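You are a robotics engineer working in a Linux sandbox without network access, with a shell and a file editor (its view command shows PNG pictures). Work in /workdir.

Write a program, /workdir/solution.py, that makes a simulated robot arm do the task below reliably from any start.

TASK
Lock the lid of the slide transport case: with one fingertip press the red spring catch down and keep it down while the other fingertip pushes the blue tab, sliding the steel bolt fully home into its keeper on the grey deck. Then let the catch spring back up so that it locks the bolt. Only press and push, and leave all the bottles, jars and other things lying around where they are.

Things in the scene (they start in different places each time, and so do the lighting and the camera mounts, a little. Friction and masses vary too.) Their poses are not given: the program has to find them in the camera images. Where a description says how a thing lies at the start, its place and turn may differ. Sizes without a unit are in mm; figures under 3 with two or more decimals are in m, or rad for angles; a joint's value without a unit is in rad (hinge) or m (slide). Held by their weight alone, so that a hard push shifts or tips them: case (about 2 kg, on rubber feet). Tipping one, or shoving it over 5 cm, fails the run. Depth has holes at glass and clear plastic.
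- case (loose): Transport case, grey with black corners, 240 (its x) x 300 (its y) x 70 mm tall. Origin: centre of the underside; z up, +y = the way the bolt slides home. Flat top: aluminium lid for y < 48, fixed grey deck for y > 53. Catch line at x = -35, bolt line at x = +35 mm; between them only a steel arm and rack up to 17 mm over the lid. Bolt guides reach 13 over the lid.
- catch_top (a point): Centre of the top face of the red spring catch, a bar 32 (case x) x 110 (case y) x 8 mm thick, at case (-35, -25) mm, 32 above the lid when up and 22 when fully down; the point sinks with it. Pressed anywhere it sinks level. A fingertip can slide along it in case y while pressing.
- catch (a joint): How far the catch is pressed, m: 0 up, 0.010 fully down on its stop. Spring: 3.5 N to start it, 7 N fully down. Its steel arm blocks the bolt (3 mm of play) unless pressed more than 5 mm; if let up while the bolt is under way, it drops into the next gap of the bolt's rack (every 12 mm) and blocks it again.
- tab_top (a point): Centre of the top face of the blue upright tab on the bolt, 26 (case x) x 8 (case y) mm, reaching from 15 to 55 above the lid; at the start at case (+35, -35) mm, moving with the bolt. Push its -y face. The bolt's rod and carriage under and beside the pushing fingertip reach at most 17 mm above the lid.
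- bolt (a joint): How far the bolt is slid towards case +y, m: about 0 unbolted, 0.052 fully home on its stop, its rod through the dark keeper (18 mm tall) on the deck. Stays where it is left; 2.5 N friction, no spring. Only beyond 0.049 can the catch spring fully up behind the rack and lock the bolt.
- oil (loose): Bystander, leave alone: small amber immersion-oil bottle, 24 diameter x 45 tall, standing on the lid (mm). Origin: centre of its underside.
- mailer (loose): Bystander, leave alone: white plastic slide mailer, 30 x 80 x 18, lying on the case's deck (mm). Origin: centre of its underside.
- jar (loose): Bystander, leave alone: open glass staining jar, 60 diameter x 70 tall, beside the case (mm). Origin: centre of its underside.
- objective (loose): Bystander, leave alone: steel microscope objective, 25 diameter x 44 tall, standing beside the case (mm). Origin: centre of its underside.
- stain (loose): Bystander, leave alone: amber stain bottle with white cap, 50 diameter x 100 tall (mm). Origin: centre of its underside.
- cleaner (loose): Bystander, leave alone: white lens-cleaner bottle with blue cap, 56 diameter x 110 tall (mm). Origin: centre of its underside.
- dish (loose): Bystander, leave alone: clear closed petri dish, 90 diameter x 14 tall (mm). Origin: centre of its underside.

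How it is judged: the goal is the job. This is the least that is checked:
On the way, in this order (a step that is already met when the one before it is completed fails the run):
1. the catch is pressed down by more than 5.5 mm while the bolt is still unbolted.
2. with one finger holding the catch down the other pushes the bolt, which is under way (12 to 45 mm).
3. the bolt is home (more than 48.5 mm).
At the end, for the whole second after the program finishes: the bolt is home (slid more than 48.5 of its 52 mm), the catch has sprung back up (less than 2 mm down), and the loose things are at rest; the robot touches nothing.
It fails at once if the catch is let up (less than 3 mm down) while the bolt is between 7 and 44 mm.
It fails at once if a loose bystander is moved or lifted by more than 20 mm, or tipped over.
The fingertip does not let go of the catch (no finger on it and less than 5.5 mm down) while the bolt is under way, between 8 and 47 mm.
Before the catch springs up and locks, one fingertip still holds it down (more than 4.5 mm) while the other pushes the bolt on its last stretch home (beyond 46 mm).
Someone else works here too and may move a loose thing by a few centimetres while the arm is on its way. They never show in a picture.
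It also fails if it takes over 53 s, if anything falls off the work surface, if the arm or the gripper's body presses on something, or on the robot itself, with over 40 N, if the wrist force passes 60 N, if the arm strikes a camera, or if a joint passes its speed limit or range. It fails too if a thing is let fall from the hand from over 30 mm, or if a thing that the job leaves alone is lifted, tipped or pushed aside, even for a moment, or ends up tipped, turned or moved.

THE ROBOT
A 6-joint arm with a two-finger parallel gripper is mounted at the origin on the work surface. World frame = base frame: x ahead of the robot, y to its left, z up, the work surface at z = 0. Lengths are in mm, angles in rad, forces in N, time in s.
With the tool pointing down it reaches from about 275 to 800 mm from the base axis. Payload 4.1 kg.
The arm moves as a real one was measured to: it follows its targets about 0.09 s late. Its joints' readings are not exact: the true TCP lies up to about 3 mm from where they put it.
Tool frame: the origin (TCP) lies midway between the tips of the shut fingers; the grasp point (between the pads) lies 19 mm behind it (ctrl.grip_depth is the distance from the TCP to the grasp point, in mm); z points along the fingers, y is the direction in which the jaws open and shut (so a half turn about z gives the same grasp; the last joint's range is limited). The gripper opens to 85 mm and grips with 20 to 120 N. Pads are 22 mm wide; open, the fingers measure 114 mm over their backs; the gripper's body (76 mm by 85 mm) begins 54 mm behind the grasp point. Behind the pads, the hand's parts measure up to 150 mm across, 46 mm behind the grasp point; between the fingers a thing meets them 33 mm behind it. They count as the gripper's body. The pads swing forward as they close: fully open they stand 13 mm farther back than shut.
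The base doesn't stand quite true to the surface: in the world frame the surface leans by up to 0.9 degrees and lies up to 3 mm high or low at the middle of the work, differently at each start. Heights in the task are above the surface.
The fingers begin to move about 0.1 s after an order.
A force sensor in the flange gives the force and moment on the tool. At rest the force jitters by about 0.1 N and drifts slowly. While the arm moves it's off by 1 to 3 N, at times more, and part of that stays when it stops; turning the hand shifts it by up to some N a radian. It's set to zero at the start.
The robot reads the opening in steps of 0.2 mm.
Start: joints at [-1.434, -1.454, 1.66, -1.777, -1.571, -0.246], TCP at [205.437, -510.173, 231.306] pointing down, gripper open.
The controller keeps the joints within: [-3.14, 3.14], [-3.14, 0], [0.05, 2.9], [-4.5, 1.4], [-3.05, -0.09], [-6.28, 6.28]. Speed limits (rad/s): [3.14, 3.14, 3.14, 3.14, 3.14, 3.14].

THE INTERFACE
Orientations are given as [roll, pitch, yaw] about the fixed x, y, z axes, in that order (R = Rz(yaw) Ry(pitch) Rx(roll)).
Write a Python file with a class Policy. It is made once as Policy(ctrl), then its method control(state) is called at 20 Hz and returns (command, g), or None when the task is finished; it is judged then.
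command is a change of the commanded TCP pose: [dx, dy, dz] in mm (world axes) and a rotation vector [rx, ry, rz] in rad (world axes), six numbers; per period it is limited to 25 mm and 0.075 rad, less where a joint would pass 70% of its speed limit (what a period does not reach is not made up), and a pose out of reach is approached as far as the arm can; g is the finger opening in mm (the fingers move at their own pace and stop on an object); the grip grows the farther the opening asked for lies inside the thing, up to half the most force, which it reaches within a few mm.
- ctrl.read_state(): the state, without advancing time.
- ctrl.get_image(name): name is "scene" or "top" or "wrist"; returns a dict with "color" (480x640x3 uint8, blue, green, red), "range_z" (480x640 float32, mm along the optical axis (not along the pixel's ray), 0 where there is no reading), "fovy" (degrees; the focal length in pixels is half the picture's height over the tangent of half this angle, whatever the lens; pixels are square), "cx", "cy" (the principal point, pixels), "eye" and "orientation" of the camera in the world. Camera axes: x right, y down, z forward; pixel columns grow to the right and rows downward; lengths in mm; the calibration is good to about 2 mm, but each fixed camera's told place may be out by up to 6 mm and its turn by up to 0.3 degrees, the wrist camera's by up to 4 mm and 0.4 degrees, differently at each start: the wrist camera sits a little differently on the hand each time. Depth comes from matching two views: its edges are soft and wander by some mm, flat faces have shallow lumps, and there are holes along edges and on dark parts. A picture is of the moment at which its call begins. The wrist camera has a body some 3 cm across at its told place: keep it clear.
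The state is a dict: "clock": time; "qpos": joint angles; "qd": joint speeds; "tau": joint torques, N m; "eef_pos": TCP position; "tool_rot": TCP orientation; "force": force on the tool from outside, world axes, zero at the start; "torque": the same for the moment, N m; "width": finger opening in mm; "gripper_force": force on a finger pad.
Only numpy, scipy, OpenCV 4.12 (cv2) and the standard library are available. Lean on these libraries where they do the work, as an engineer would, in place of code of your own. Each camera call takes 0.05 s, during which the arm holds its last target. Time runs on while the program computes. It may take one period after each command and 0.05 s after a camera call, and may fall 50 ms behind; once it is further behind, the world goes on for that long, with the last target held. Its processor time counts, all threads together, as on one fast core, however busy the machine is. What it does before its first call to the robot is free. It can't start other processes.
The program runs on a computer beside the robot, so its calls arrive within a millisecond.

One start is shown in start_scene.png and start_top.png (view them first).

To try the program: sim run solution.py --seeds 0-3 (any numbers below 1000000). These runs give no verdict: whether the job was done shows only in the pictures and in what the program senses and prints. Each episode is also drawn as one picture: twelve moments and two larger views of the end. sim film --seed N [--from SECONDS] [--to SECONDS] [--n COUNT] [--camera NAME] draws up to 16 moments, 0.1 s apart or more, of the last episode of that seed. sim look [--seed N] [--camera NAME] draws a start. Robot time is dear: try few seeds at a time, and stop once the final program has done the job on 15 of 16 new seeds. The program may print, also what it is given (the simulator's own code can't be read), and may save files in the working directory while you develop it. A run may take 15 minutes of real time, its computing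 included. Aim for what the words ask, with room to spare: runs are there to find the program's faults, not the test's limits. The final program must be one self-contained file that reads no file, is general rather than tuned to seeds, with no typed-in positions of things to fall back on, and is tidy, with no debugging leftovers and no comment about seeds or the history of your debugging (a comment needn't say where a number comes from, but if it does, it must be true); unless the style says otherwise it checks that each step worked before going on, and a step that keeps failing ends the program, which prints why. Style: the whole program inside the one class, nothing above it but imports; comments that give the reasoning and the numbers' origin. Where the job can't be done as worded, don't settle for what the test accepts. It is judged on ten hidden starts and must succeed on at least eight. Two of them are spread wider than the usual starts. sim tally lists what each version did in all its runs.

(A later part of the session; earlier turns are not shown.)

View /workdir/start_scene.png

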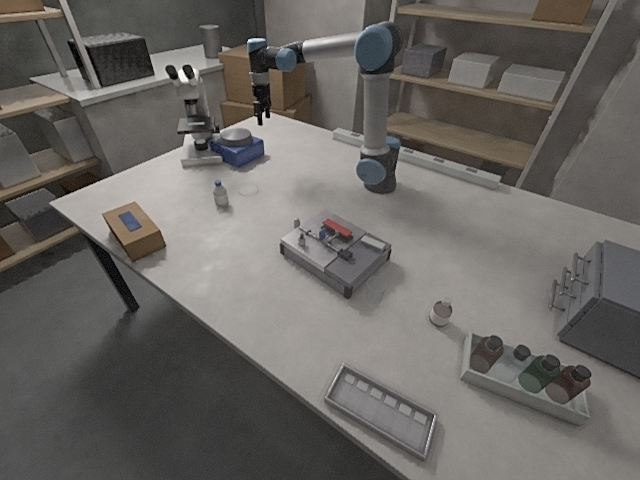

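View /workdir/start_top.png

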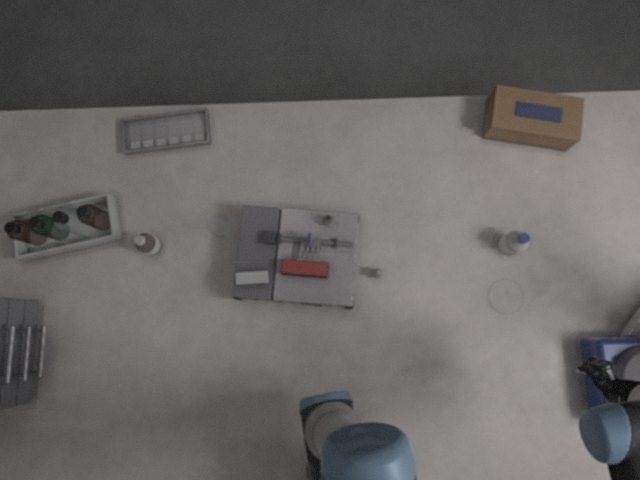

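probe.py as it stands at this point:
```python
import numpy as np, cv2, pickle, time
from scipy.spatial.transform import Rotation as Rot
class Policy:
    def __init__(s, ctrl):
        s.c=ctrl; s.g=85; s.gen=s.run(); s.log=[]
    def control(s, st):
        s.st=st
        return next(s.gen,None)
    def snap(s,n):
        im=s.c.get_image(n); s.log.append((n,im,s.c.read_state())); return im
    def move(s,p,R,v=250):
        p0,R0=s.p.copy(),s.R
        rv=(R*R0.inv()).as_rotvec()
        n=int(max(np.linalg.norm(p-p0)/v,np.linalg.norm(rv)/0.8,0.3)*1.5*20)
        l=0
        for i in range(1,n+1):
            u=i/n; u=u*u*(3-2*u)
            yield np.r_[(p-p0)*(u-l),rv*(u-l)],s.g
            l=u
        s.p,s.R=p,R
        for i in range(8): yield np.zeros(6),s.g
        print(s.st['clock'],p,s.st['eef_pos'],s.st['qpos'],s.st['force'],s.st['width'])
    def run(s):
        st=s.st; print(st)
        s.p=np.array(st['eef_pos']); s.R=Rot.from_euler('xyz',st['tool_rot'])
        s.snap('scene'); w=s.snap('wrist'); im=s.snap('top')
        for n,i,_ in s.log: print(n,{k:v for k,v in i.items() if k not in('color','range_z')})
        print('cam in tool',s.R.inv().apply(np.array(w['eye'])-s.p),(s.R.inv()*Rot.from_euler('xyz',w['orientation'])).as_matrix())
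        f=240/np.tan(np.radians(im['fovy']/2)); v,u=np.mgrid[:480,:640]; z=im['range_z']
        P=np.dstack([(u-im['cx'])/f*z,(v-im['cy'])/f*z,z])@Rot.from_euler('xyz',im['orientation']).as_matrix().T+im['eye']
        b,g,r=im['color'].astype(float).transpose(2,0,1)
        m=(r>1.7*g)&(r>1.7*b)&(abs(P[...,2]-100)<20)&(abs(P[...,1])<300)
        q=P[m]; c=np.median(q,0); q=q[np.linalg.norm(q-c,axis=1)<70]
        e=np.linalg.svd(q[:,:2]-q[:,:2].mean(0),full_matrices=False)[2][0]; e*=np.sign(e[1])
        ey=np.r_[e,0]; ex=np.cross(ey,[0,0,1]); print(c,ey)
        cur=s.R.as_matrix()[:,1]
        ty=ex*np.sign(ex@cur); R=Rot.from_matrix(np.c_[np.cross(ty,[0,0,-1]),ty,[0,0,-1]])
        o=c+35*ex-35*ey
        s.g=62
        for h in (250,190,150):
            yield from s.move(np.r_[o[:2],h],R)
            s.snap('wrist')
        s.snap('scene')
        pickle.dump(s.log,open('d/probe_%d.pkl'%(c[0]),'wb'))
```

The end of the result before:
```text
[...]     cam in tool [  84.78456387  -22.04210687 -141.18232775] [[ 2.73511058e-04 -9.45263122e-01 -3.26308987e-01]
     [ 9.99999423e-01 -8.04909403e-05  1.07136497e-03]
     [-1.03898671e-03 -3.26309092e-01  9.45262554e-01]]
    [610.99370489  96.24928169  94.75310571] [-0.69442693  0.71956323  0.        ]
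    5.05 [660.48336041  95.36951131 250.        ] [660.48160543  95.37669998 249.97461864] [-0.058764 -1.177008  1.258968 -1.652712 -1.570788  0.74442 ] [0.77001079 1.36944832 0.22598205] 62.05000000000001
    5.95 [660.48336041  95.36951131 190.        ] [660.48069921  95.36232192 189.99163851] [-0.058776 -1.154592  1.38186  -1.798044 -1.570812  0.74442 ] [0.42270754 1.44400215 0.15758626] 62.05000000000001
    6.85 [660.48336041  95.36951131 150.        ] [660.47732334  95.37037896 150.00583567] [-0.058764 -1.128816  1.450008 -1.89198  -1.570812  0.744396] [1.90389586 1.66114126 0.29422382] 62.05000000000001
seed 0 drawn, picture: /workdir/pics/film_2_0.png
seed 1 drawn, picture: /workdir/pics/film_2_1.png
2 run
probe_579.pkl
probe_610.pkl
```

```bash
cd /workdir; python3 -c "
import cv2,numpy as np,pickle
rows=[]
for f in (579,610):
    L=pickle.load(open(f'd/probe_{f}.pkl','rb'))
    rows.append(np.hstack([l[1]['color'] for l in L[3:6]]))
    rows.append(np.hstack([cv2.applyColorMap(np.clip((l[1]['range_z']-100)*.75,0,255).astype('u1'),cv2.COLORMAP_TURBO) for l in L[3:6]]))
cv2.imwrite('m.png',np.vstack(rows))
"
```

View /workdir/m.png

View /workdir/pics/film_2_0.png

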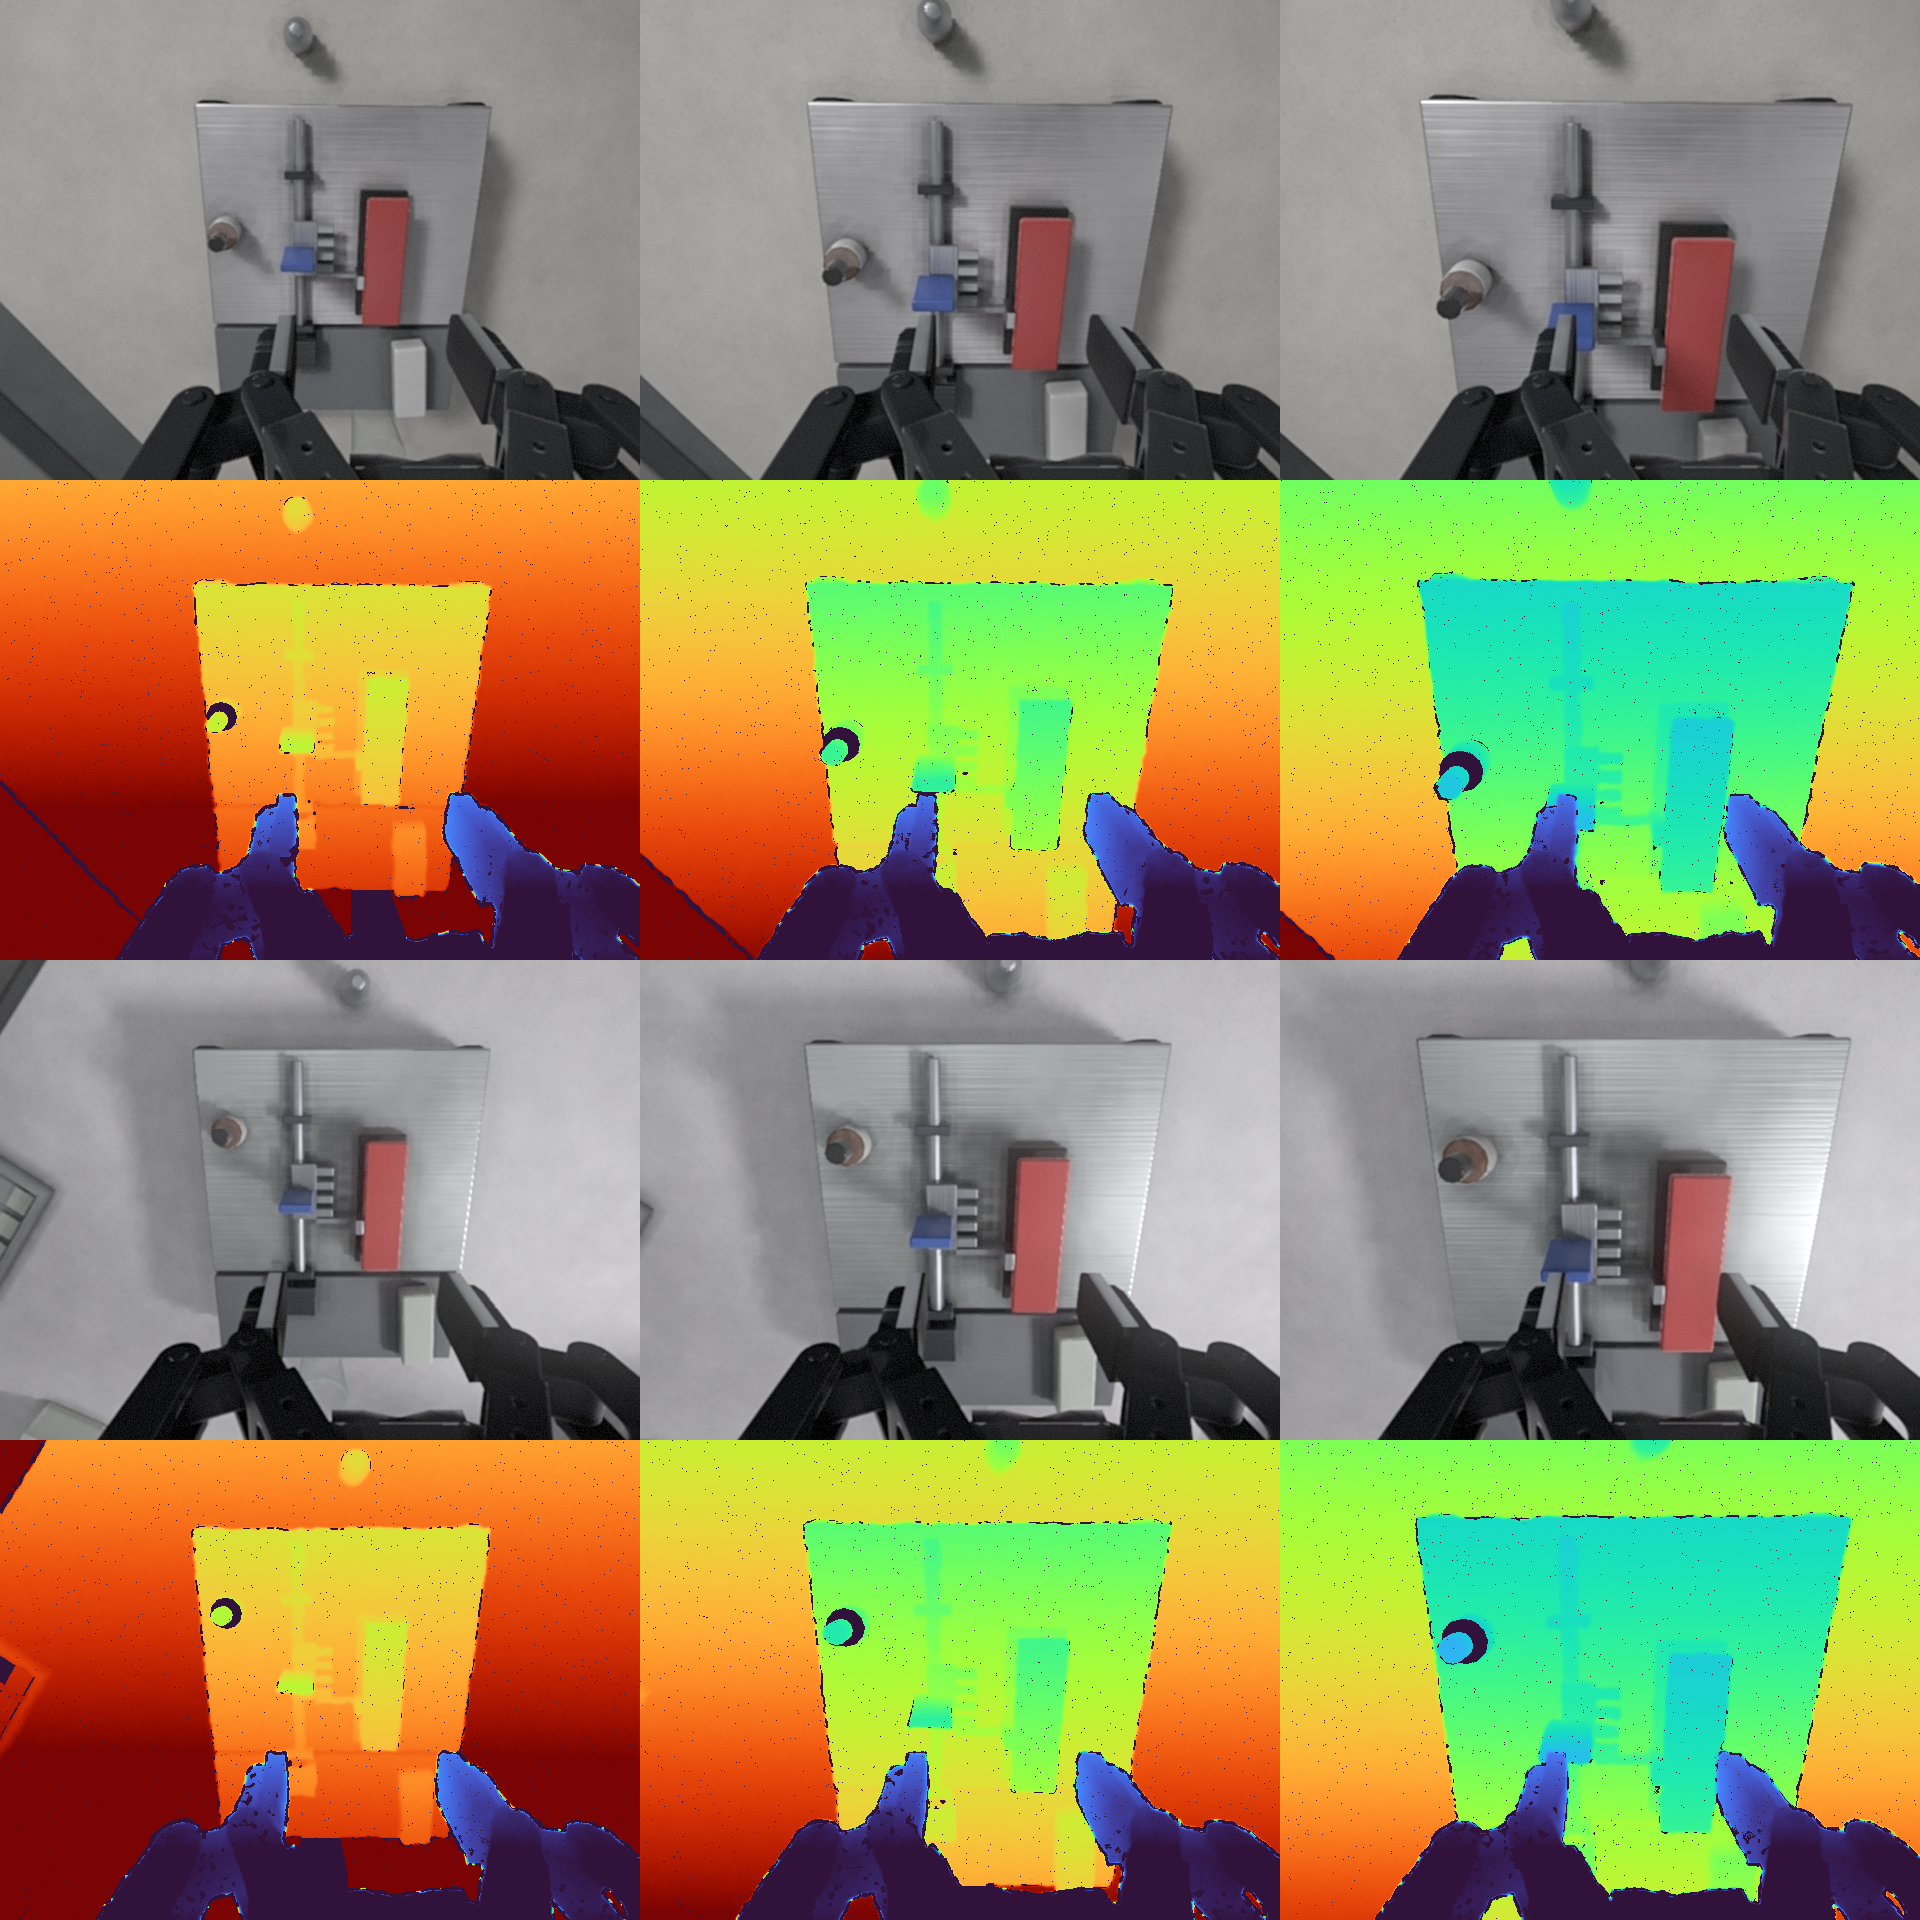

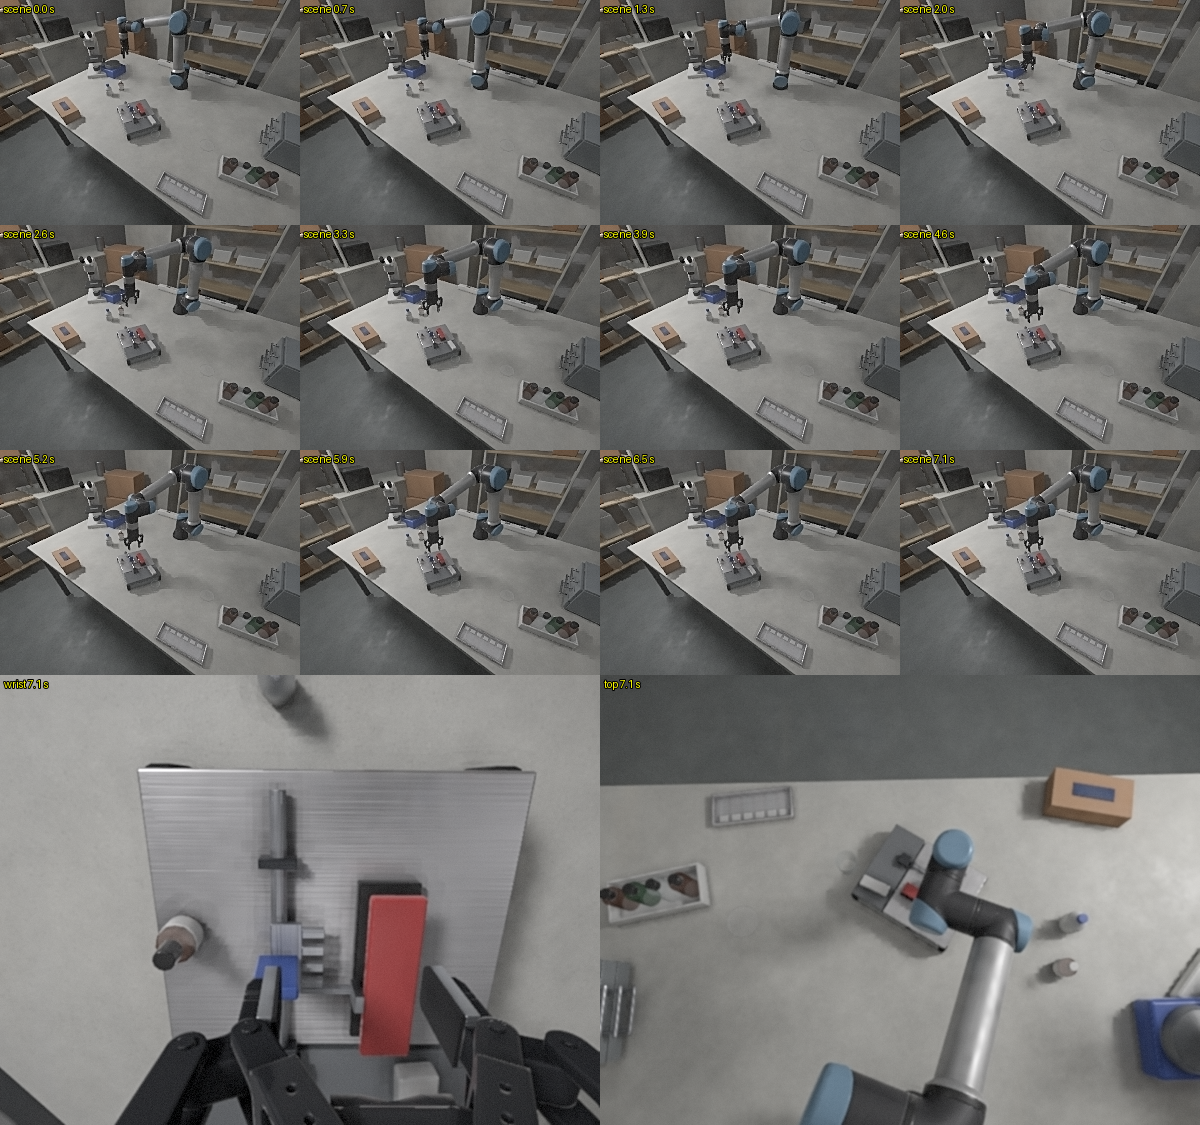

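```bash
cd /workdir; cat > an.py <<'E'
import cv2,numpy as np,pickle
from scipy.spatial.transform import Rotation as Rot
np.set_printoptions(precision=2,suppress=True,linewidth=160)
def cloud(im):
    f=240/np.tan(np.radians(im['fovy']/2)); v,u=np.mgrid[:480,:640]; z=im['range_z']
    return np.dstack([(u-im['cx'])/f*z,(v-im['cy'])/f*z,z])@Rot.from_euler('xyz',im['orientation']).as_matrix().T+im['eye']
rows=[]
for f in (579,610):
    L=pickle.load(open(f'd/probe_{f}.pkl','rb'))
    for n,im,st in L[1:6]:
        P=cloud(im); R=Rot.from_euler('xyz',st['tool_rot']).as_matrix(); T=(P-st['eef_pos'])@R
        hsv=cv2.cvtColor(im['color'],cv2.COLOR_BGR2HSV); ok=im['range_z']>0
        b,g,r=im['color'].astype(float).transpose(2,0,1)
        red=(r>1.6*g)&(r>1.6*b)&ok&(abs(P[...,2]-100)<15)&(abs(P[...,1])<300); blue=(b>1.4*r)&(b>1.25*g)&ok&(abs(P[...,1])<200)&(P[...,2]<140)
        print(f,n,st['eef_pos'],st['width'])
        for nm,m in(('red',red),('blue',blue)):
            if m.sum()>5:
                print('  ',nm,m.sum(),np.median(hsv[m],0),np.median(im['color'][m],0),'world',np.median(P[m],0),'tool',np.percentile(T[m],[1,50,99],axis=0).T.ravel())
        if n=='wrist':
            for s in(-1,1):
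                m=ok&(T[...,2]<15)&(T[...,2]>-28)&(T[...,1]*s>0)&(abs(T[...,0])<30)
                print('   finger',s,np.percentile(T[m],[2,25,50,75,98],axis=0).T.ravel())
    n,im,st=L[3];P=cloud(im); R=Rot.from_euler('xyz',st['tool_rot']).as_matrix(); T=(P-st['eef_pos'])@R
    T=T[(im['range_z']>0)&(T[...,2]<20)]
    c=np.full((3,480,640),255,'u1')
    for k,(a,b_,sel) in enumerate([(1,2,T[:,0]<99),(0,2,T[:,1]>0),(1,0,T[:,2]>-28)]):
        for g in range(-100,100,10):
            if 0<=320+g*5<640:c[k][:,320+g*5]=200 if g else 100
            o=400 if b_==2 else 240
            if 0<=o+g*5<480:c[k][o+g*5]=200 if g else 100
        u=(T[sel,a]*5+320).astype(int);v=(T[sel,b_]*5+o).astype(int);q=(u>=0)&(u<640)&(v>=0)&(v<480);c[k][v[q],u[q]]=0
    rows.append(np.hstack(c))
cv2.imwrite('m.png',np.vstack(rows))
E
python3 an.py
```

View /workdir/m.png

```text
579 wrist [ 205.45 -510.18  231.32] 85.34
   finger -1 [-24.04  -1.08   5.92   8.99   9.83 -66.44 -51.26 -45.3  -42.62 -41.44 -27.83 -25.86 -22.97 -18.92   3.28]
   finger 1 [-19.56  -5.26   1.98   7.23   9.82  42.9   43.51  43.94  47.61  77.12 -27.74 -25.21 -21.73 -17.91  -1.28]
579 top [ 205.45 -510.17  231.3 ] 85.34
   red 574 [  0.  131.  134.5] [ 66.   66.  134.5] world [581.11 -43.89 103.78] tool [-329.29 -291.61 -253.51 -567.51 -523.24 -476.56  120.53  127.53  145.29]
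   blue 11 [114.  77. 110.] [110.  83.  76.] world [637.98 -88.35 114.4 ] tool [-235.59 -229.18 -223.41 -562.1  -558.37 -553.11  113.44  116.91  124.37]
579 wrist [591.01 -92.39 250.02] 62.05000000000001
   red 4904 [  0. 132. 145.] [ 70.  69. 145.] world [578.08 -51.4  106.14] tool [-88.82 -28.11  20.19  17.8   33.01  50.46 142.16 143.88 157.12]
   blue 776 [113. 114. 137.] [137.  88.  73.] world [633.38 -91.33 121.55] tool [-31.04 -22.38 -20.96 -47.32 -35.48 -24.01 119.73 128.47 158.53]
   finger -1 [-17.89   4.55   5.79   9.26  10.06 -49.16 -40.14 -35.64 -32.19 -29.87 -27.65 -24.34 -19.79 -15.12   9.07]
   finger 1 [-20.57  -4.44   3.03   8.18  10.17  31.    31.64  32.17  35.95  66.2  -27.66 -23.94 -19.33 -14.15   1.67]
579 wrist [591.02 -92.41 190.01] 62.05000000000001
   red 7140 [  0. 135. 147.] [ 70.  69. 147.] world [577.4  -51.89 105.98] tool [-86.7  -27.2   19.81  18.25  33.22  51.15  82.35  84.03  95.34]
   blue 1422 [113. 123. 140.] [140.  87.  71.] world [632.9  -91.7  117.72] tool [-34.73 -22.17 -20.67 -47.99 -35.08 -23.58  59.96  72.28  99.67]
   finger -1 [-19.09   4.88   5.86   9.34  10.08 -49.53 -40.29 -35.95 -32.4  -30.1  -27.68 -24.32 -20.04 -15.1    7.33]
   finger 1 [-19.87  -4.17   3.62   8.59  10.27  31.19  31.73  32.18  35.91  61.83 -27.7  -23.93 -19.62 -13.84   1.46]
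579 wrist [591.03 -92.42 150.01] 62.05000000000001
   red 9531 [  0. 139. 145.] [ 66.  65. 145.] world [576.43 -52.84 105.88] tool [-86.09 -25.62  20.66  18.52  33.44  51.76  42.59  44.13  52.47]
   blue 1211 [113. 127. 132.] [132.  81.  66.] world [627.98 -89.55 109.67] tool [-40.47 -21.77  -9.54 -47.24 -29.84 -23.35  13.39  40.34  61.48]
   finger -1 [-20.62   3.5    5.83   9.29  10.18 -49.5  -39.5  -35.   -31.29 -29.9  -27.74 -24.16 -19.49 -13.76   8.71]
   finger 1 [-20.65  -4.1    3.5    8.04  10.09  31.14  31.66  32.1   36.38  60.02 -27.71 -23.75 -19.43 -13.86   2.59]
610 wrist [ 205.45 -510.17  231.3 ] 85.34
   finger -1 [-24.57  -2.76   5.2    9.11  10.24 -70.47 -53.31 -47.95 -46.05 -45.46 -27.78 -24.7  -21.53 -17.54   6.85]
   finger 1 [-21.6   -4.6    2.15   7.76  10.34  39.05  39.69  40.08  43.08  69.44 -27.76 -24.82 -21.52 -17.85  -0.45]
610 top [ 205.44 -510.17  231.31] 85.34
   red 452 [  0. 133. 113.] [ 55.  55. 113.] world [612.18  95.24  94.71] tool [-457.31 -409.3  -360.71 -630.51 -603.31 -578.47  130.79  136.6   145.99]
   blue 21 [113.  81.  87.] [87. 66. 58.] world [672.29 134.71 105.28] tool [-428.34 -423.84 -419.27 -686.8  -672.98 -666.74  119.1   126.03  136.13]
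610 wrist [660.48  95.37 250.02] 62.05000000000001
   red 4721 [  0. 125. 174.] [ 89.  88. 174.] world [626.73  85.06 102.25] tool [-73.74 -15.74  31.64  16.95  31.69  47.06 145.95 147.76 154.59]
   blue 498 [113. 108. 133.] [133.  87.  75.] world [680.78 129.67 122.46] tool [-29.66  -9.79  -7.9  -49.37 -38.85 -25.42 124.33 127.56 162.32]
   finger -1 [-18.79   4.24   6.46   9.78  10.5  -54.12 -43.13 -38.21 -34.91 -33.66 -27.69 -24.23 -19.82 -14.39   3.17]
   finger 1 [-20.35  -3.95   4.09   8.72  10.34  27.43  27.92  28.41  32.67  63.4  -27.64 -23.72 -19.08 -13.58   3.18]
610 wrist [660.47  95.39 189.99] 62.05000000000001
   red 6907 [  0. 125. 179.] [ 92.  91. 179.] world [627.33  84.57 102.25] tool [-74.93 -15.2   32.28  17.38  31.8   46.99  86.13  87.74  93.56]
   blue 1211 [113.  98. 110.] [110.  79.  70.] world [679.94 128.15 115.43] tool [-37.01  -9.07  -7.92 -49.47 -36.95 -25.38  64.28  74.56 109.76]
   finger -1 [-21.18   2.65   6.1    9.59  10.42 -57.13 -43.38 -38.06 -34.78 -33.54 -27.64 -24.35 -19.71 -13.53   5.7 ]
   finger 1 [-21.47  -3.96   4.27   8.73  10.35  27.33  27.95  28.44  32.55  62.51 -27.62 -23.42 -18.78 -13.09   1.98]
610 wrist [660.48  95.39 149.99] 62.05000000000001
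   red 9335 [  0. 126. 180.] [ 91.  90. 180.] world [628.08  83.72 102.28] tool [-73.3  -14.18  32.44  17.24  31.68  46.56  45.96  47.71  50.63]
   blue 1770 [113. 105. 102.] [102.  70.  60.] world [679.71 126.71 112.19] tool [-105.19   -8.65   -5.19  -48.58  -35.31  -25.07   16.34   37.81   72.66]
   finger -1 [-21.33   2.6    6.14   9.69  10.56 -55.69 -43.68 -38.51 -35.01 -33.57 -27.7  -23.98 -18.93 -13.18   8.55]
   finger 1 [-19.05  -3.9    4.16   8.72  10.34  27.26  27.95  28.41  32.55  60.27 -27.72 -23.54 -18.8  -13.04   3.73]
```

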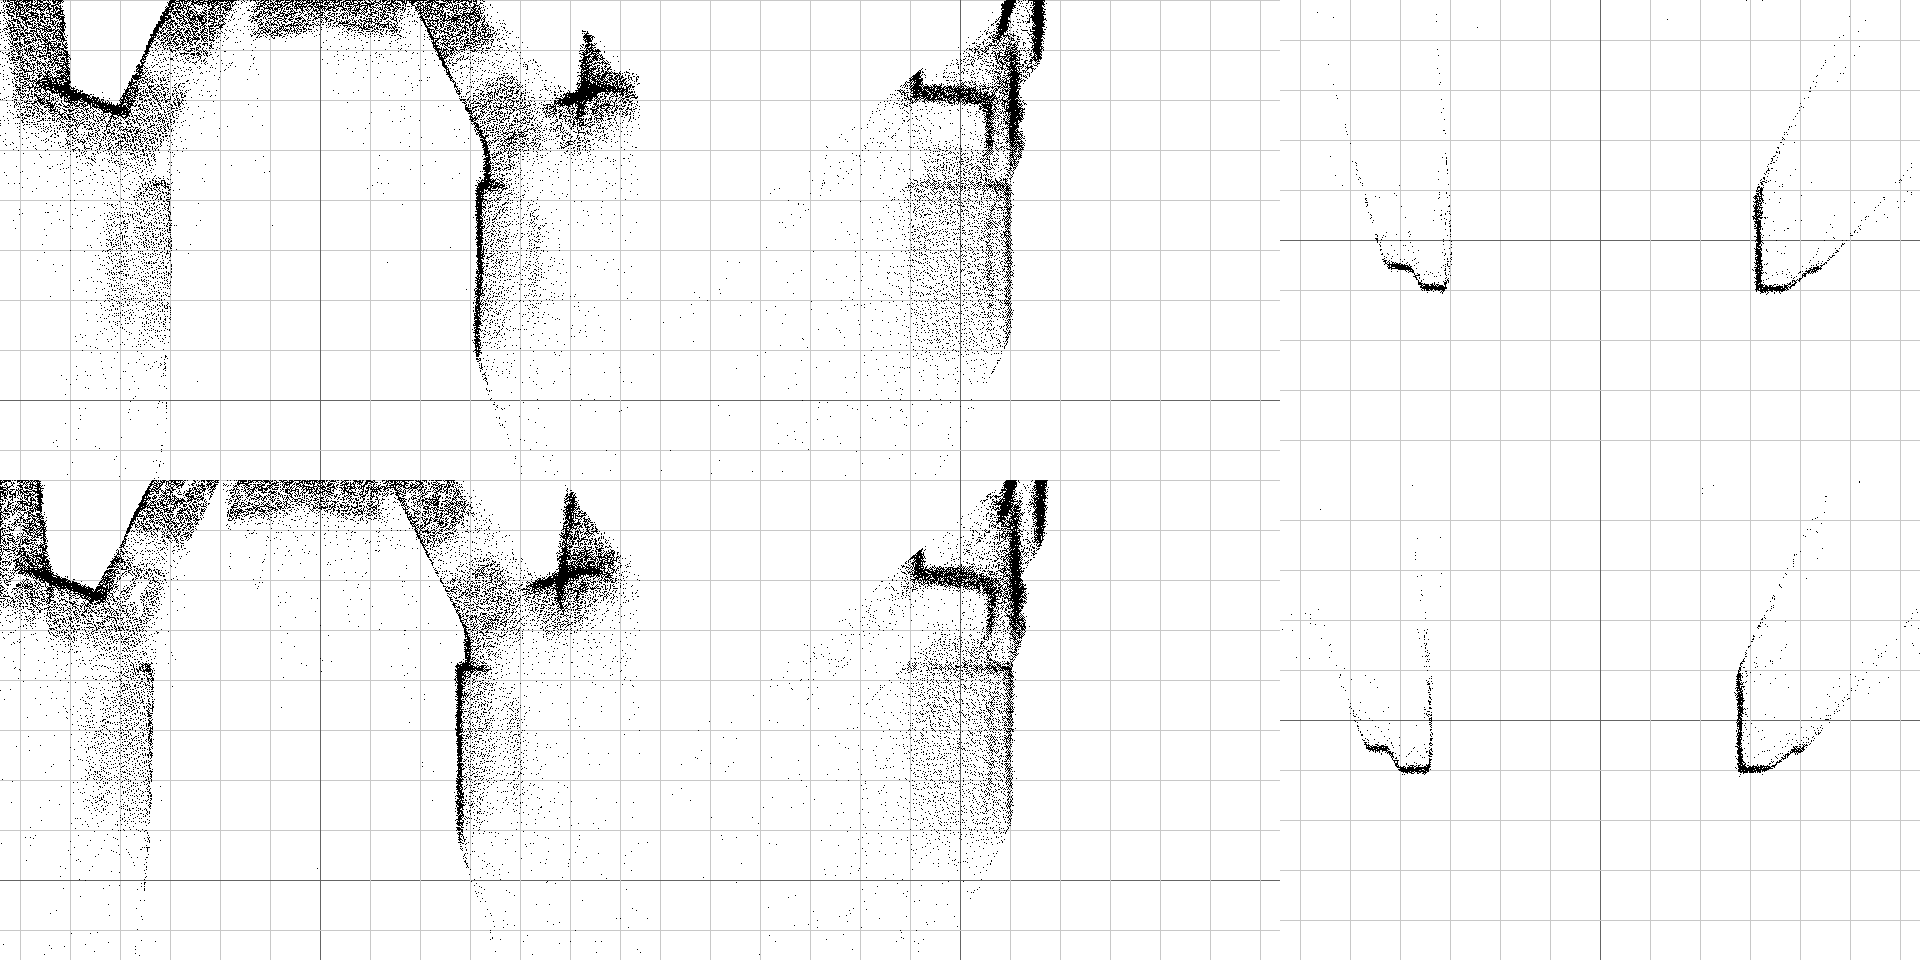

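```bash
cd /workdir; cat > solution.py <<'E'
import cv2
import numpy as np
from scipy.optimize import least_squares
from scipy.spatial.transform import Rotation


class Policy:
    """Locks the slide transport case with one steady two-finger stroke.

    Catch and bolt run side by side, 70 mm apart. With the jaws opened across
    them, one fingertip lands on the catch and the other comes down behind the
    tab. Sliding the hand along the case then pushes the bolt home while the
    catch stays down; lifting the hand lets the catch lock it.

    Units are mm, N and s. "Case coordinates" are the task's, except that z is
    measured from the top of the lid. Every step is a generator that yields one
    pose change per control period.
    """

    DT = 0.05

    # Geometry from the task description.
    LID_Z = 70.0                                  # above the work surface
    CATCH_TOP = np.array([-35.0, -25.0, 32.0])    # catch up
    CATCH_SIZE = np.array([32.0, 110.0])
    CATCH_REAR = -80.0                            # its -y end: -25 - 110 / 2
    CATCH_TRAVEL = 10.0
    TAB_X = 35.0
    TAB_FACE = -39.0                              # its -y face, unbolted: -35 - 8 / 2
    BOLT_TRAVEL = 52.0
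    PAD_HALF_WIDTH = 11.0

    # Pads about 8 thick are centred on the lines x = +-35 at this opening,
    # where the wrist camera shows their tips about 6 behind the TCP.
    OPENING = 62.0
    TIP_SETBACK = 6.0

    # The pads land 10 behind the tab and 9 short of the catch's rear end:
    # about twice the wrist camera's error either way.
    START_Y = TAB_FACE - PAD_HALF_WIDTH - 10.0
    # From here the fingers hide neither catch nor tab, even if the case has
    # been shifted by a few cm, and the hand passes well over the bottles.
    LOOK_FROM = np.array([0.0, 10.0, 170.0])
    ABOVE_TAB = 75.0                              # 20 over the tab
    ABOVE_CATCH = 41.0                            # 9 over the catch

    # The spring gives at most 7 N, so this much means the catch's stop.
    STOP_FORCE = 10.5
    # Sliding just off that stop keeps the drag on the case to the spring's
    # share, yet far below the 5 mm that free the bolt.
    HOLD_DEPTH = 9.0
    # Rise over the sliding force that means the bolt's stop.
    HOME_FORCE = 4.0
    # In free space anything above the moving sensor's 1 to 3 N is a contact.
    BUMP_FORCE = 8.0
    TRIES = 3

    class Failure(Exception):
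        """A step did not work; the message says why."""

    def __init__(self, ctrl):
        self.ctrl = ctrl
        self.state = None
        self.pos = None           # commanded TCP position
        self.rot = None           # commanded TCP orientation
        self.origin = None        # case frame in the world
        self.axes = None
        self.force_zero = np.zeros(3)
        self.steps = self.job()

    def control(self, state):
        self.state = state
        command = next(self.steps, None)
        return None if command is None else (command, self.OPENING)

    # ------------------------------------------------------------------ job

    def job(self):
        self.adopt_measured_pose()
        try:
            self.survey()
            yield from self.take_hold()
            yield from self.push_home()
            yield from self.release()
            yield from self.confirm_locked()
        except self.Failure as why:
            print(f"Stopped: {why}")

    def survey(self):
        """A first case pose from a fixed camera, good enough to aim the wrist's."""
        for camera in ("top", "scene") * self.TRIES:
            if self.locate_case(camera):
                return
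        raise self.Failure("no fixed camera shows the catch and the tab")

    def take_hold(self):
        """Get the catch held down, starting afresh if the case was moved."""
        for _ in range(self.TRIES + 1):
            yield from self.look_from_above()
            try:
                yield from self.descend()
                yield from self.press_catch()
                return
            except self.Failure as why:
                print(f"Backing off: {why}")
                yield from self.lift(self.ABOVE_TAB + 20.0)
        raise self.Failure("could not get the catch held down")

    def look_from_above(self):
        """Fix the case pose with the wrist camera."""
        for _ in range(self.TRIES):
            yield from self.travel(self.LOOK_FROM)
            if self.locate_case("wrist"):
                return
            # The case must have been moved far: uncover it for the fixed cameras.
            yield from self.travel(self.LOOK_FROM + [0.0, -250.0, 40.0])
            self.survey()
        raise self.Failure("the wrist camera does not find the catch and the tab")

    def descend(self):
        """Come down behind the tab, checking that the case is still in place."""
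        for height, speed in ((self.ABOVE_TAB, 150.0), (self.ABOVE_CATCH, 30.0)):
            yield from self.travel([0.0, self.START_Y, height], speed, guarded=True)
            seen = self.inspect()
            if seen["shift"] > 4.0:
                raise self.Failure(f"the case has moved by {seen['shift']:.0f} mm")

    def press_catch(self):
        """Feel the way down to the catch's stop, then ease off to the holding depth."""
        yield from self.tare()
        down = -self.axes[:, 2]
        # Quickly at first; slowly from the touch on, as the arm answers 0.09 s late.
        touched = yield from self.feel(down, 8.0, 16.0, 2.5)
        if not touched:
            raise self.Failure("no catch under the fingertip")
        yield from self.wait(0.2)
        depth = self.inspect()["depth"]
        yield from self.shift(down * (self.HOLD_DEPTH - 2.0 - depth), 10.0)
        bottomed = yield from self.feel(down, 2.0, 6.0, self.STOP_FORCE)
        yield from self.wait(0.2)
        self.inspect()
        yield from self.shift(-down * 1.5, 10.0)
        yield from self.wait(0.3)
        depth = self.inspect()["depth"]
        if not bottomed or depth < self.HOLD_DEPTH - 2.0:
            raise self.Failure(f"the catch went down only {depth:.1f} mm")

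    def push_home(self):
        ahead = self.axes[:, 1]
        for stride in (20.0, 17.0, 17.0):
            yield from self.shift(ahead * stride, 15.0)
            yield from self.wait(0.2)
            self.inspect()
        yield from self.feel(ahead, 2.5, 2.0, 99)
        yield from self.feel(ahead, 2.5, 14.0, -self.force() @ ahead + self.HOME_FORCE)
        yield from self.wait(0.3)
        self.inspect()

    def release(self):
        """Unload the tab, so that nothing rubs, and let the catch rise gently."""
        yield from self.shift(self.axes @ [0.0, -3.0, 0.0], 10.0)
        yield from self.shift(self.axes @ [0.0, 0.0, 14.0], 15.0)
        yield from self.lift(self.ABOVE_TAB + 40.0)

    def confirm_locked(self):
        yield from self.wait(0.3)
        seen = self.inspect()
        report = f"bolt at {seen['bolt']:.1f} mm, catch {seen['depth']:.1f} mm down"
        if seen["bolt"] < 49.0 or seen["depth"] > 2.0:
            raise self.Failure(f"not locked: {report}")
        print(f"Locked: {report}")

    # --------------------------------------------------------------- motion

    def adopt_measured_pose(self):
        """At rest in free space the measured pose is the commanded one."""
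        self.pos = np.array(self.state["eef_pos"])
        self.rot = Rotation.from_euler("xyz", self.state["tool_rot"])

    def command(self, move, turn=(0.0, 0.0, 0.0)):
        self.pos = self.pos + move
        self.rot = Rotation.from_rotvec(turn) * self.rot
        return np.r_[move, turn]

    def wait(self, seconds):
        for _ in range(round(seconds / self.DT)):
            yield np.zeros(6)

    def force(self):
        return self.state["force"] - self.force_zero

    def tare(self):
        """Zero the force at rest: every move leaves the sensor with an offset."""
        readings = []
        for command in self.wait(0.25):
            yield command
            readings.append(self.state["force"])
        self.force_zero = np.mean(readings, axis=0)

    def shift(self, move, speed, turn=np.zeros(3), limit=np.inf):
        """Straight move with a smooth start and end; fails if the force passes limit."""
        seconds = max(np.linalg.norm(move) / speed, np.linalg.norm(turn) / 0.6, 0.25)
        u = np.linspace(0.0, 1.0, int(np.ceil(seconds / self.DT)) + 1)
        for share in np.diff(u * u * (3.0 - 2.0 * u)):
            if np.linalg.norm(self.force()) > limit:
                raise self.Failure("the hand met something unexpected")
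            yield self.command(move * share, turn * share)

    def travel(self, tips, speed=200.0, guarded=False):
        """Bring the point between the fingertips to a place in case coordinates."""
        x, y, z = self.axes.T
        # Jaws across the case and the camera behind them, facing the pushed side of the tab.
        rot = Rotation.from_matrix(np.column_stack([-y, -x, -z]))
        goal = self.origin + self.axes @ tips - z * self.TIP_SETBACK
        if guarded:
            yield from self.tare()
        for _ in range(self.TRIES):
            turn = (rot * self.rot.inv()).as_rotvec()
            yield from self.shift(goal - self.pos, speed, turn, self.BUMP_FORCE if guarded else np.inf)
            yield from self.wait(0.35)
            self.adopt_measured_pose()
            if np.linalg.norm(goal - self.pos) < 1.0 and (rot * self.rot.inv()).magnitude() < 0.01:
                return
        raise self.Failure("the arm does not reach the case")

    def lift(self, height):
        """Straight up until the fingertips are this high over the lid."""
        up = self.axes[:, 2]
        rise = height - self.TIP_SETBACK - (self.pos - self.origin) @ up
        yield from self.shift(up * max(rise, 0.0), 80.0)

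    def feel(self, direction, speed, reach, resistance):
        """Creep along direction; True if that resistance is met within reach."""
        for _ in range(int(reach / (speed * self.DT))):
            yield self.command(direction * speed * self.DT)
            if -self.force() @ direction > resistance:
                return True
        return False

    # --------------------------------------------------------------- vision

    def view(self, camera):
        """World points of a picture, with masks of the valid, red and blue pixels."""
        image = self.ctrl.get_image(camera)
        depth = image["range_z"]
        rows, cols = np.indices(depth.shape, dtype=np.float32)
        focal = depth.shape[0] / 2.0 / np.tan(np.radians(image["fovy"]) / 2.0)
        local = np.dstack([(cols - image["cx"]) / focal * depth, (rows - image["cy"]) / focal * depth, depth])
        points = Rotation.from_euler("xyz", image["orientation"]).apply(local.reshape(-1, 3)) + image["eye"]
        hue, saturation, value = cv2.split(cv2.cvtColor(cv2.blur(image["color"], (3, 3)), cv2.COLOR_BGR2HSV))
        # In the pictures the catch has hue 0 and the tab 113 (of 180), with a
        # saturation near 130 and 80 to 125. Near-black pixels have no true hue.
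        valid = depth > 0
        coloured = valid & (value > 30)
        red = coloured & ((hue < 8) | (hue > 170)) & (saturation > 70)
        blue = coloured & (hue > 100) & (hue < 128) & (saturation > 50)
        return points.reshape(local.shape), valid, red, blue

    def locate_case(self, camera):
        """Set the case frame from a whole view of the catch; False if there is none."""
        points, valid, red, blue = self.view(camera)
        # 20 covers the surface's lean and a fixed camera's errors in height.
        red &= np.abs(points[..., 2] - self.LID_Z - self.CATCH_TOP[2]) < 20.0
        count, labels = cv2.connectedComponents(cv2.dilate(red.astype(np.uint8), np.ones((3, 3))))
        # A fixed camera's pixels are 2.5 mm wide and its depth is far rougher.
        flatness, tolerance = (2.5, 7.0) if camera == "wrist" else (10.0, 20.0)
        sizes = np.bincount(labels[red], minlength=count)
        for label in np.flatnonzero(sizes > 80):
            bar = points[red & (labels == label)]
            level = np.median(bar[:, 2])
            bar = bar[np.abs(bar[:, 2] - level) < flatness]
            corners = cv2.boxPoints(cv2.minAreaRect(bar[:, :2].astype(np.float32))).astype(float)
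            sides = sorted(np.diff(corners[:3], axis=0), key=np.linalg.norm)
            if np.abs(np.linalg.norm(sides, axis=1) - self.CATCH_SIZE).max() > tolerance:
                continue
            centre = np.r_[corners.mean(axis=0), level]
            # The bar gives the bolt's line; the side the tab is on gives its sense.
            frames = [self.frame(centre, np.r_[sense * sides[1], 0.0], [0.0, 0.0, 1.0]) for sense in (1, -1)]
            votes = [len(self.tab_points((points[blue] - origin) @ axes)) for origin, axes in frames]
            if max(votes) < 5:
                continue
            self.origin, self.axes = frames[np.argmax(votes)]
            if camera == "wrist":
                # The surface may lean by 0.9 degrees, 1 mm over the stroke: follow the lid.
                slope_x, slope_y, _ = self.lid_plane(self.to_case(points[valid][::7]))
                self.origin, self.axes = self.frame(centre, self.axes[:, 1], self.axes @ [-slope_x, -slope_y, 1.0])
            return True
        return False

    def frame(self, catch_centre, ahead, up):
        """Origin and axes of the case, from its catch and its y and z directions."""
        x = np.cross(ahead, up)
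        axes = np.column_stack([x, np.cross(up, x), up])
        axes /= np.linalg.norm(axes, axis=0)
        return catch_centre - axes @ self.CATCH_TOP, axes

    def to_case(self, points):
        return (points - self.origin) @ self.axes

    def tab_points(self, blue):
        """The blue points (case coordinates) that lie in the tab's lane."""
        x, y, z = blue.T
        return blue[(np.abs(x - self.TAB_X) < 25.0) & (np.abs(y + 10.0) < 55.0) & (z > 20.0) & (z < 70.0)]

    def lid_plane(self, points):
        """(a, b, c) of the lid's plane z = a x + b y + c in case coordinates."""
        x, y, z = points.T
        lid = points[(np.abs(x) < 110.0) & (y > -140.0) & (y < 40.0) & (np.abs(z) < 6.0)]
        if len(lid) < 200:
            raise self.Failure("the lid is not where it was")
        lid = lid[::len(lid) // 1500 + 1]
        design = np.c_[lid[:, :2], np.ones(len(lid))]
        return least_squares(lambda p: design @ p - lid[:, 2], np.zeros(3), lambda p: design,
                             loss="soft_l1", f_scale=0.5).x

    def inspect(self):
        """Read the mechanism with the wrist camera, in mm.

        depth: how far the catch is down, measured against the lid.
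        bolt: how far the bolt is slid, measured against the catch's rear end.
        shift: how far that end is from its place in the case frame.
        The first two are differences within one picture, so the camera's
        mounting error drops out. The fingers never hide the rear end.
        """
        points, valid, red, blue = self.view("wrist")
        bar = self.to_case(points[red])
        bar = bar[(np.abs(bar[:, 0] - self.CATCH_TOP[0]) < 30.0) & (np.abs(bar[:, 2] - 27.0) < 12.0)]
        tab = self.tab_points(self.to_case(points[blue]))
        tab = tab[tab[:, 2] < 51.0]               # the face only, not the top
        if len(bar) < 300 or len(tab) < 30:
            raise self.Failure("the catch or the tab is not where it was")
        bar = bar[np.abs(bar[:, 2] - np.median(bar[:, 2])) < 2.0]
        rear = np.percentile(bar[:, 1], 0.5)
        across = np.percentile(bar[bar[:, 1] < rear + 12.0, 0], [2, 98]).mean()
        x, y, z = np.median(bar, axis=0)
        lid = self.lid_plane(self.to_case(points[valid][::7])) @ [x, y, 1.0]
        return {
            "depth": self.CATCH_TOP[2] - (z - lid),
            "bolt": np.median(tab[:, 1]) - rear - (self.TAB_FACE - self.CATCH_REAR),
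            "shift": np.hypot(across - self.CATCH_TOP[0], rear - self.CATCH_REAR),
        }
E
cat > mkdev.sh <<'E'
sed 's/^class Policy:/class Base:/' solution.py > dev.py
cat >> dev.py <<'F'

import pickle
class Policy(Base):
    def __init__(s, ctrl):
        s.imgs=[]; s.rows=[]
        class W:
            def get_image(_, n):
                im=ctrl.get_image(n); s.imgs.append((n,im,s.state,s.origin,s.axes)); return im
        super().__init__(W())
    def inspect(s):
        r=super().inspect()
        print('t=%.2f'%s.state['clock'],'tip',np.round(s.to_case(s.state['eef_pos'])+[0,0,6],1),'F',np.round(s.force()@s.axes,1),'w',round(s.state['width'],1),{k:round(float(v),2) for k,v in r.items()})
        return r
    def locate_case(s,c):
        r=super().locate_case(c)
        print('t=%.2f'%s.state['clock'],c,r,*(() if s.origin is None else (np.round(s.origin,1),'yaw %.1f'%np.degrees(np.arctan2(s.axes[1,0],s.axes[0,0])),np.round(s.axes[:,2],4))))
        return r
    def control(s,st):
        r=super().control(st)
        if s.origin is not None: s.rows.append(np.r_[st['clock'],s.to_case(s.pos)+[0,0,6],s.to_case(st['eef_pos'])+[0,0,6],s.force()@s.axes,st['width']])
        if r is None:
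            n='d/run_%d_%d.pkl'%tuple(s.origin[:2]); print(n); pickle.dump((s.imgs,np.array(s.rows)),open(n,'wb'))
        return r
F
E
sh mkdev.sh; sim run dev.py --seeds 0
```

```text
seed 0: ran (27.2 s)
  peaks (forces smoothed over 0.04 s; joint_speed as a share of its limit): {'wrist_N': 13.75, 'joint_speed': 0.34}
  printed:
    t=0.00 top True [625.9 -45.7  71.8] yaw -34.5 [0. 0. 1.]
    t=3.60 wrist True [624.7 -42.4  74.1] yaw -31.9 [-0.0071 -0.0076  0.9999]
    t=5.05 tip [  0. -60.  75.] F [-0.1  0.5 -0. ] w 62.1 {'depth': 0.13, 'bolt': 1.25, 'shift': 0.7}
    t=6.85 tip [  0. -60.  41.] F [0.2 0.2 0.7] w 62.1 {'depth': 0.25, 'bolt': 1.7, 'shift': 1.26}
    t=8.55 tip [  0.1 -60.   31.6] F [-1.1 -0.7  3.4] w 62.1 {'depth': 0.95, 'bolt': 1.83, 'shift': 1.43}
    t=11.45 tip [  0.2 -60.   22.1] F [-4.4 -2.2 11.4] w 62.1 {'depth': 10.23, 'bolt': 1.91, 'shift': 1.67}
    t=12.05 tip [  0.1 -60.   23.2] F [-2.  -1.4  5.7] w 62.1 {'depth': 9.28, 'bolt': 1.78, 'shift': 1.55}
    t=13.65 tip [  0.5 -40.9  23.3] F [  0.  -10.    5.6] w 62.1 {'depth': 9.23, 'bolt': 11.33, 'shift': 1.3}
    t=15.05 tip [  0.6 -24.   23.3] F [ 2.9 -9.7  4.6] w 62.1 {'depth': 9.23, 'bolt': 28.0, 'shift': 0.92}
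    t=16.45 tip [ 0.6 -7.  23.3] F [ 2.2 -9.6  5. ] w 62.1 {'depth': 9.11, 'bolt': 44.8, 'shift': 0.66}
    t=23.20 tip [ 0.6  8.8 23.3] F [  0.3 -11.5   6.5] w 62.1 {'depth': 9.07, 'bolt': 50.75, 'shift': 9.4}
    t=25.85 tip [ -0.   7. 115.] F [ 0.3 -0.3 -0.1] w 62.1 {'depth': 0.23, 'bolt': 50.25, 'shift': 10.1}
    Locked: bolt at 50.2 mm, catch 0.2 mm down
    d/run_624_-42.pkl
seed 0 drawn, picture: /workdir/pics/film_3_0.png
1 run
```

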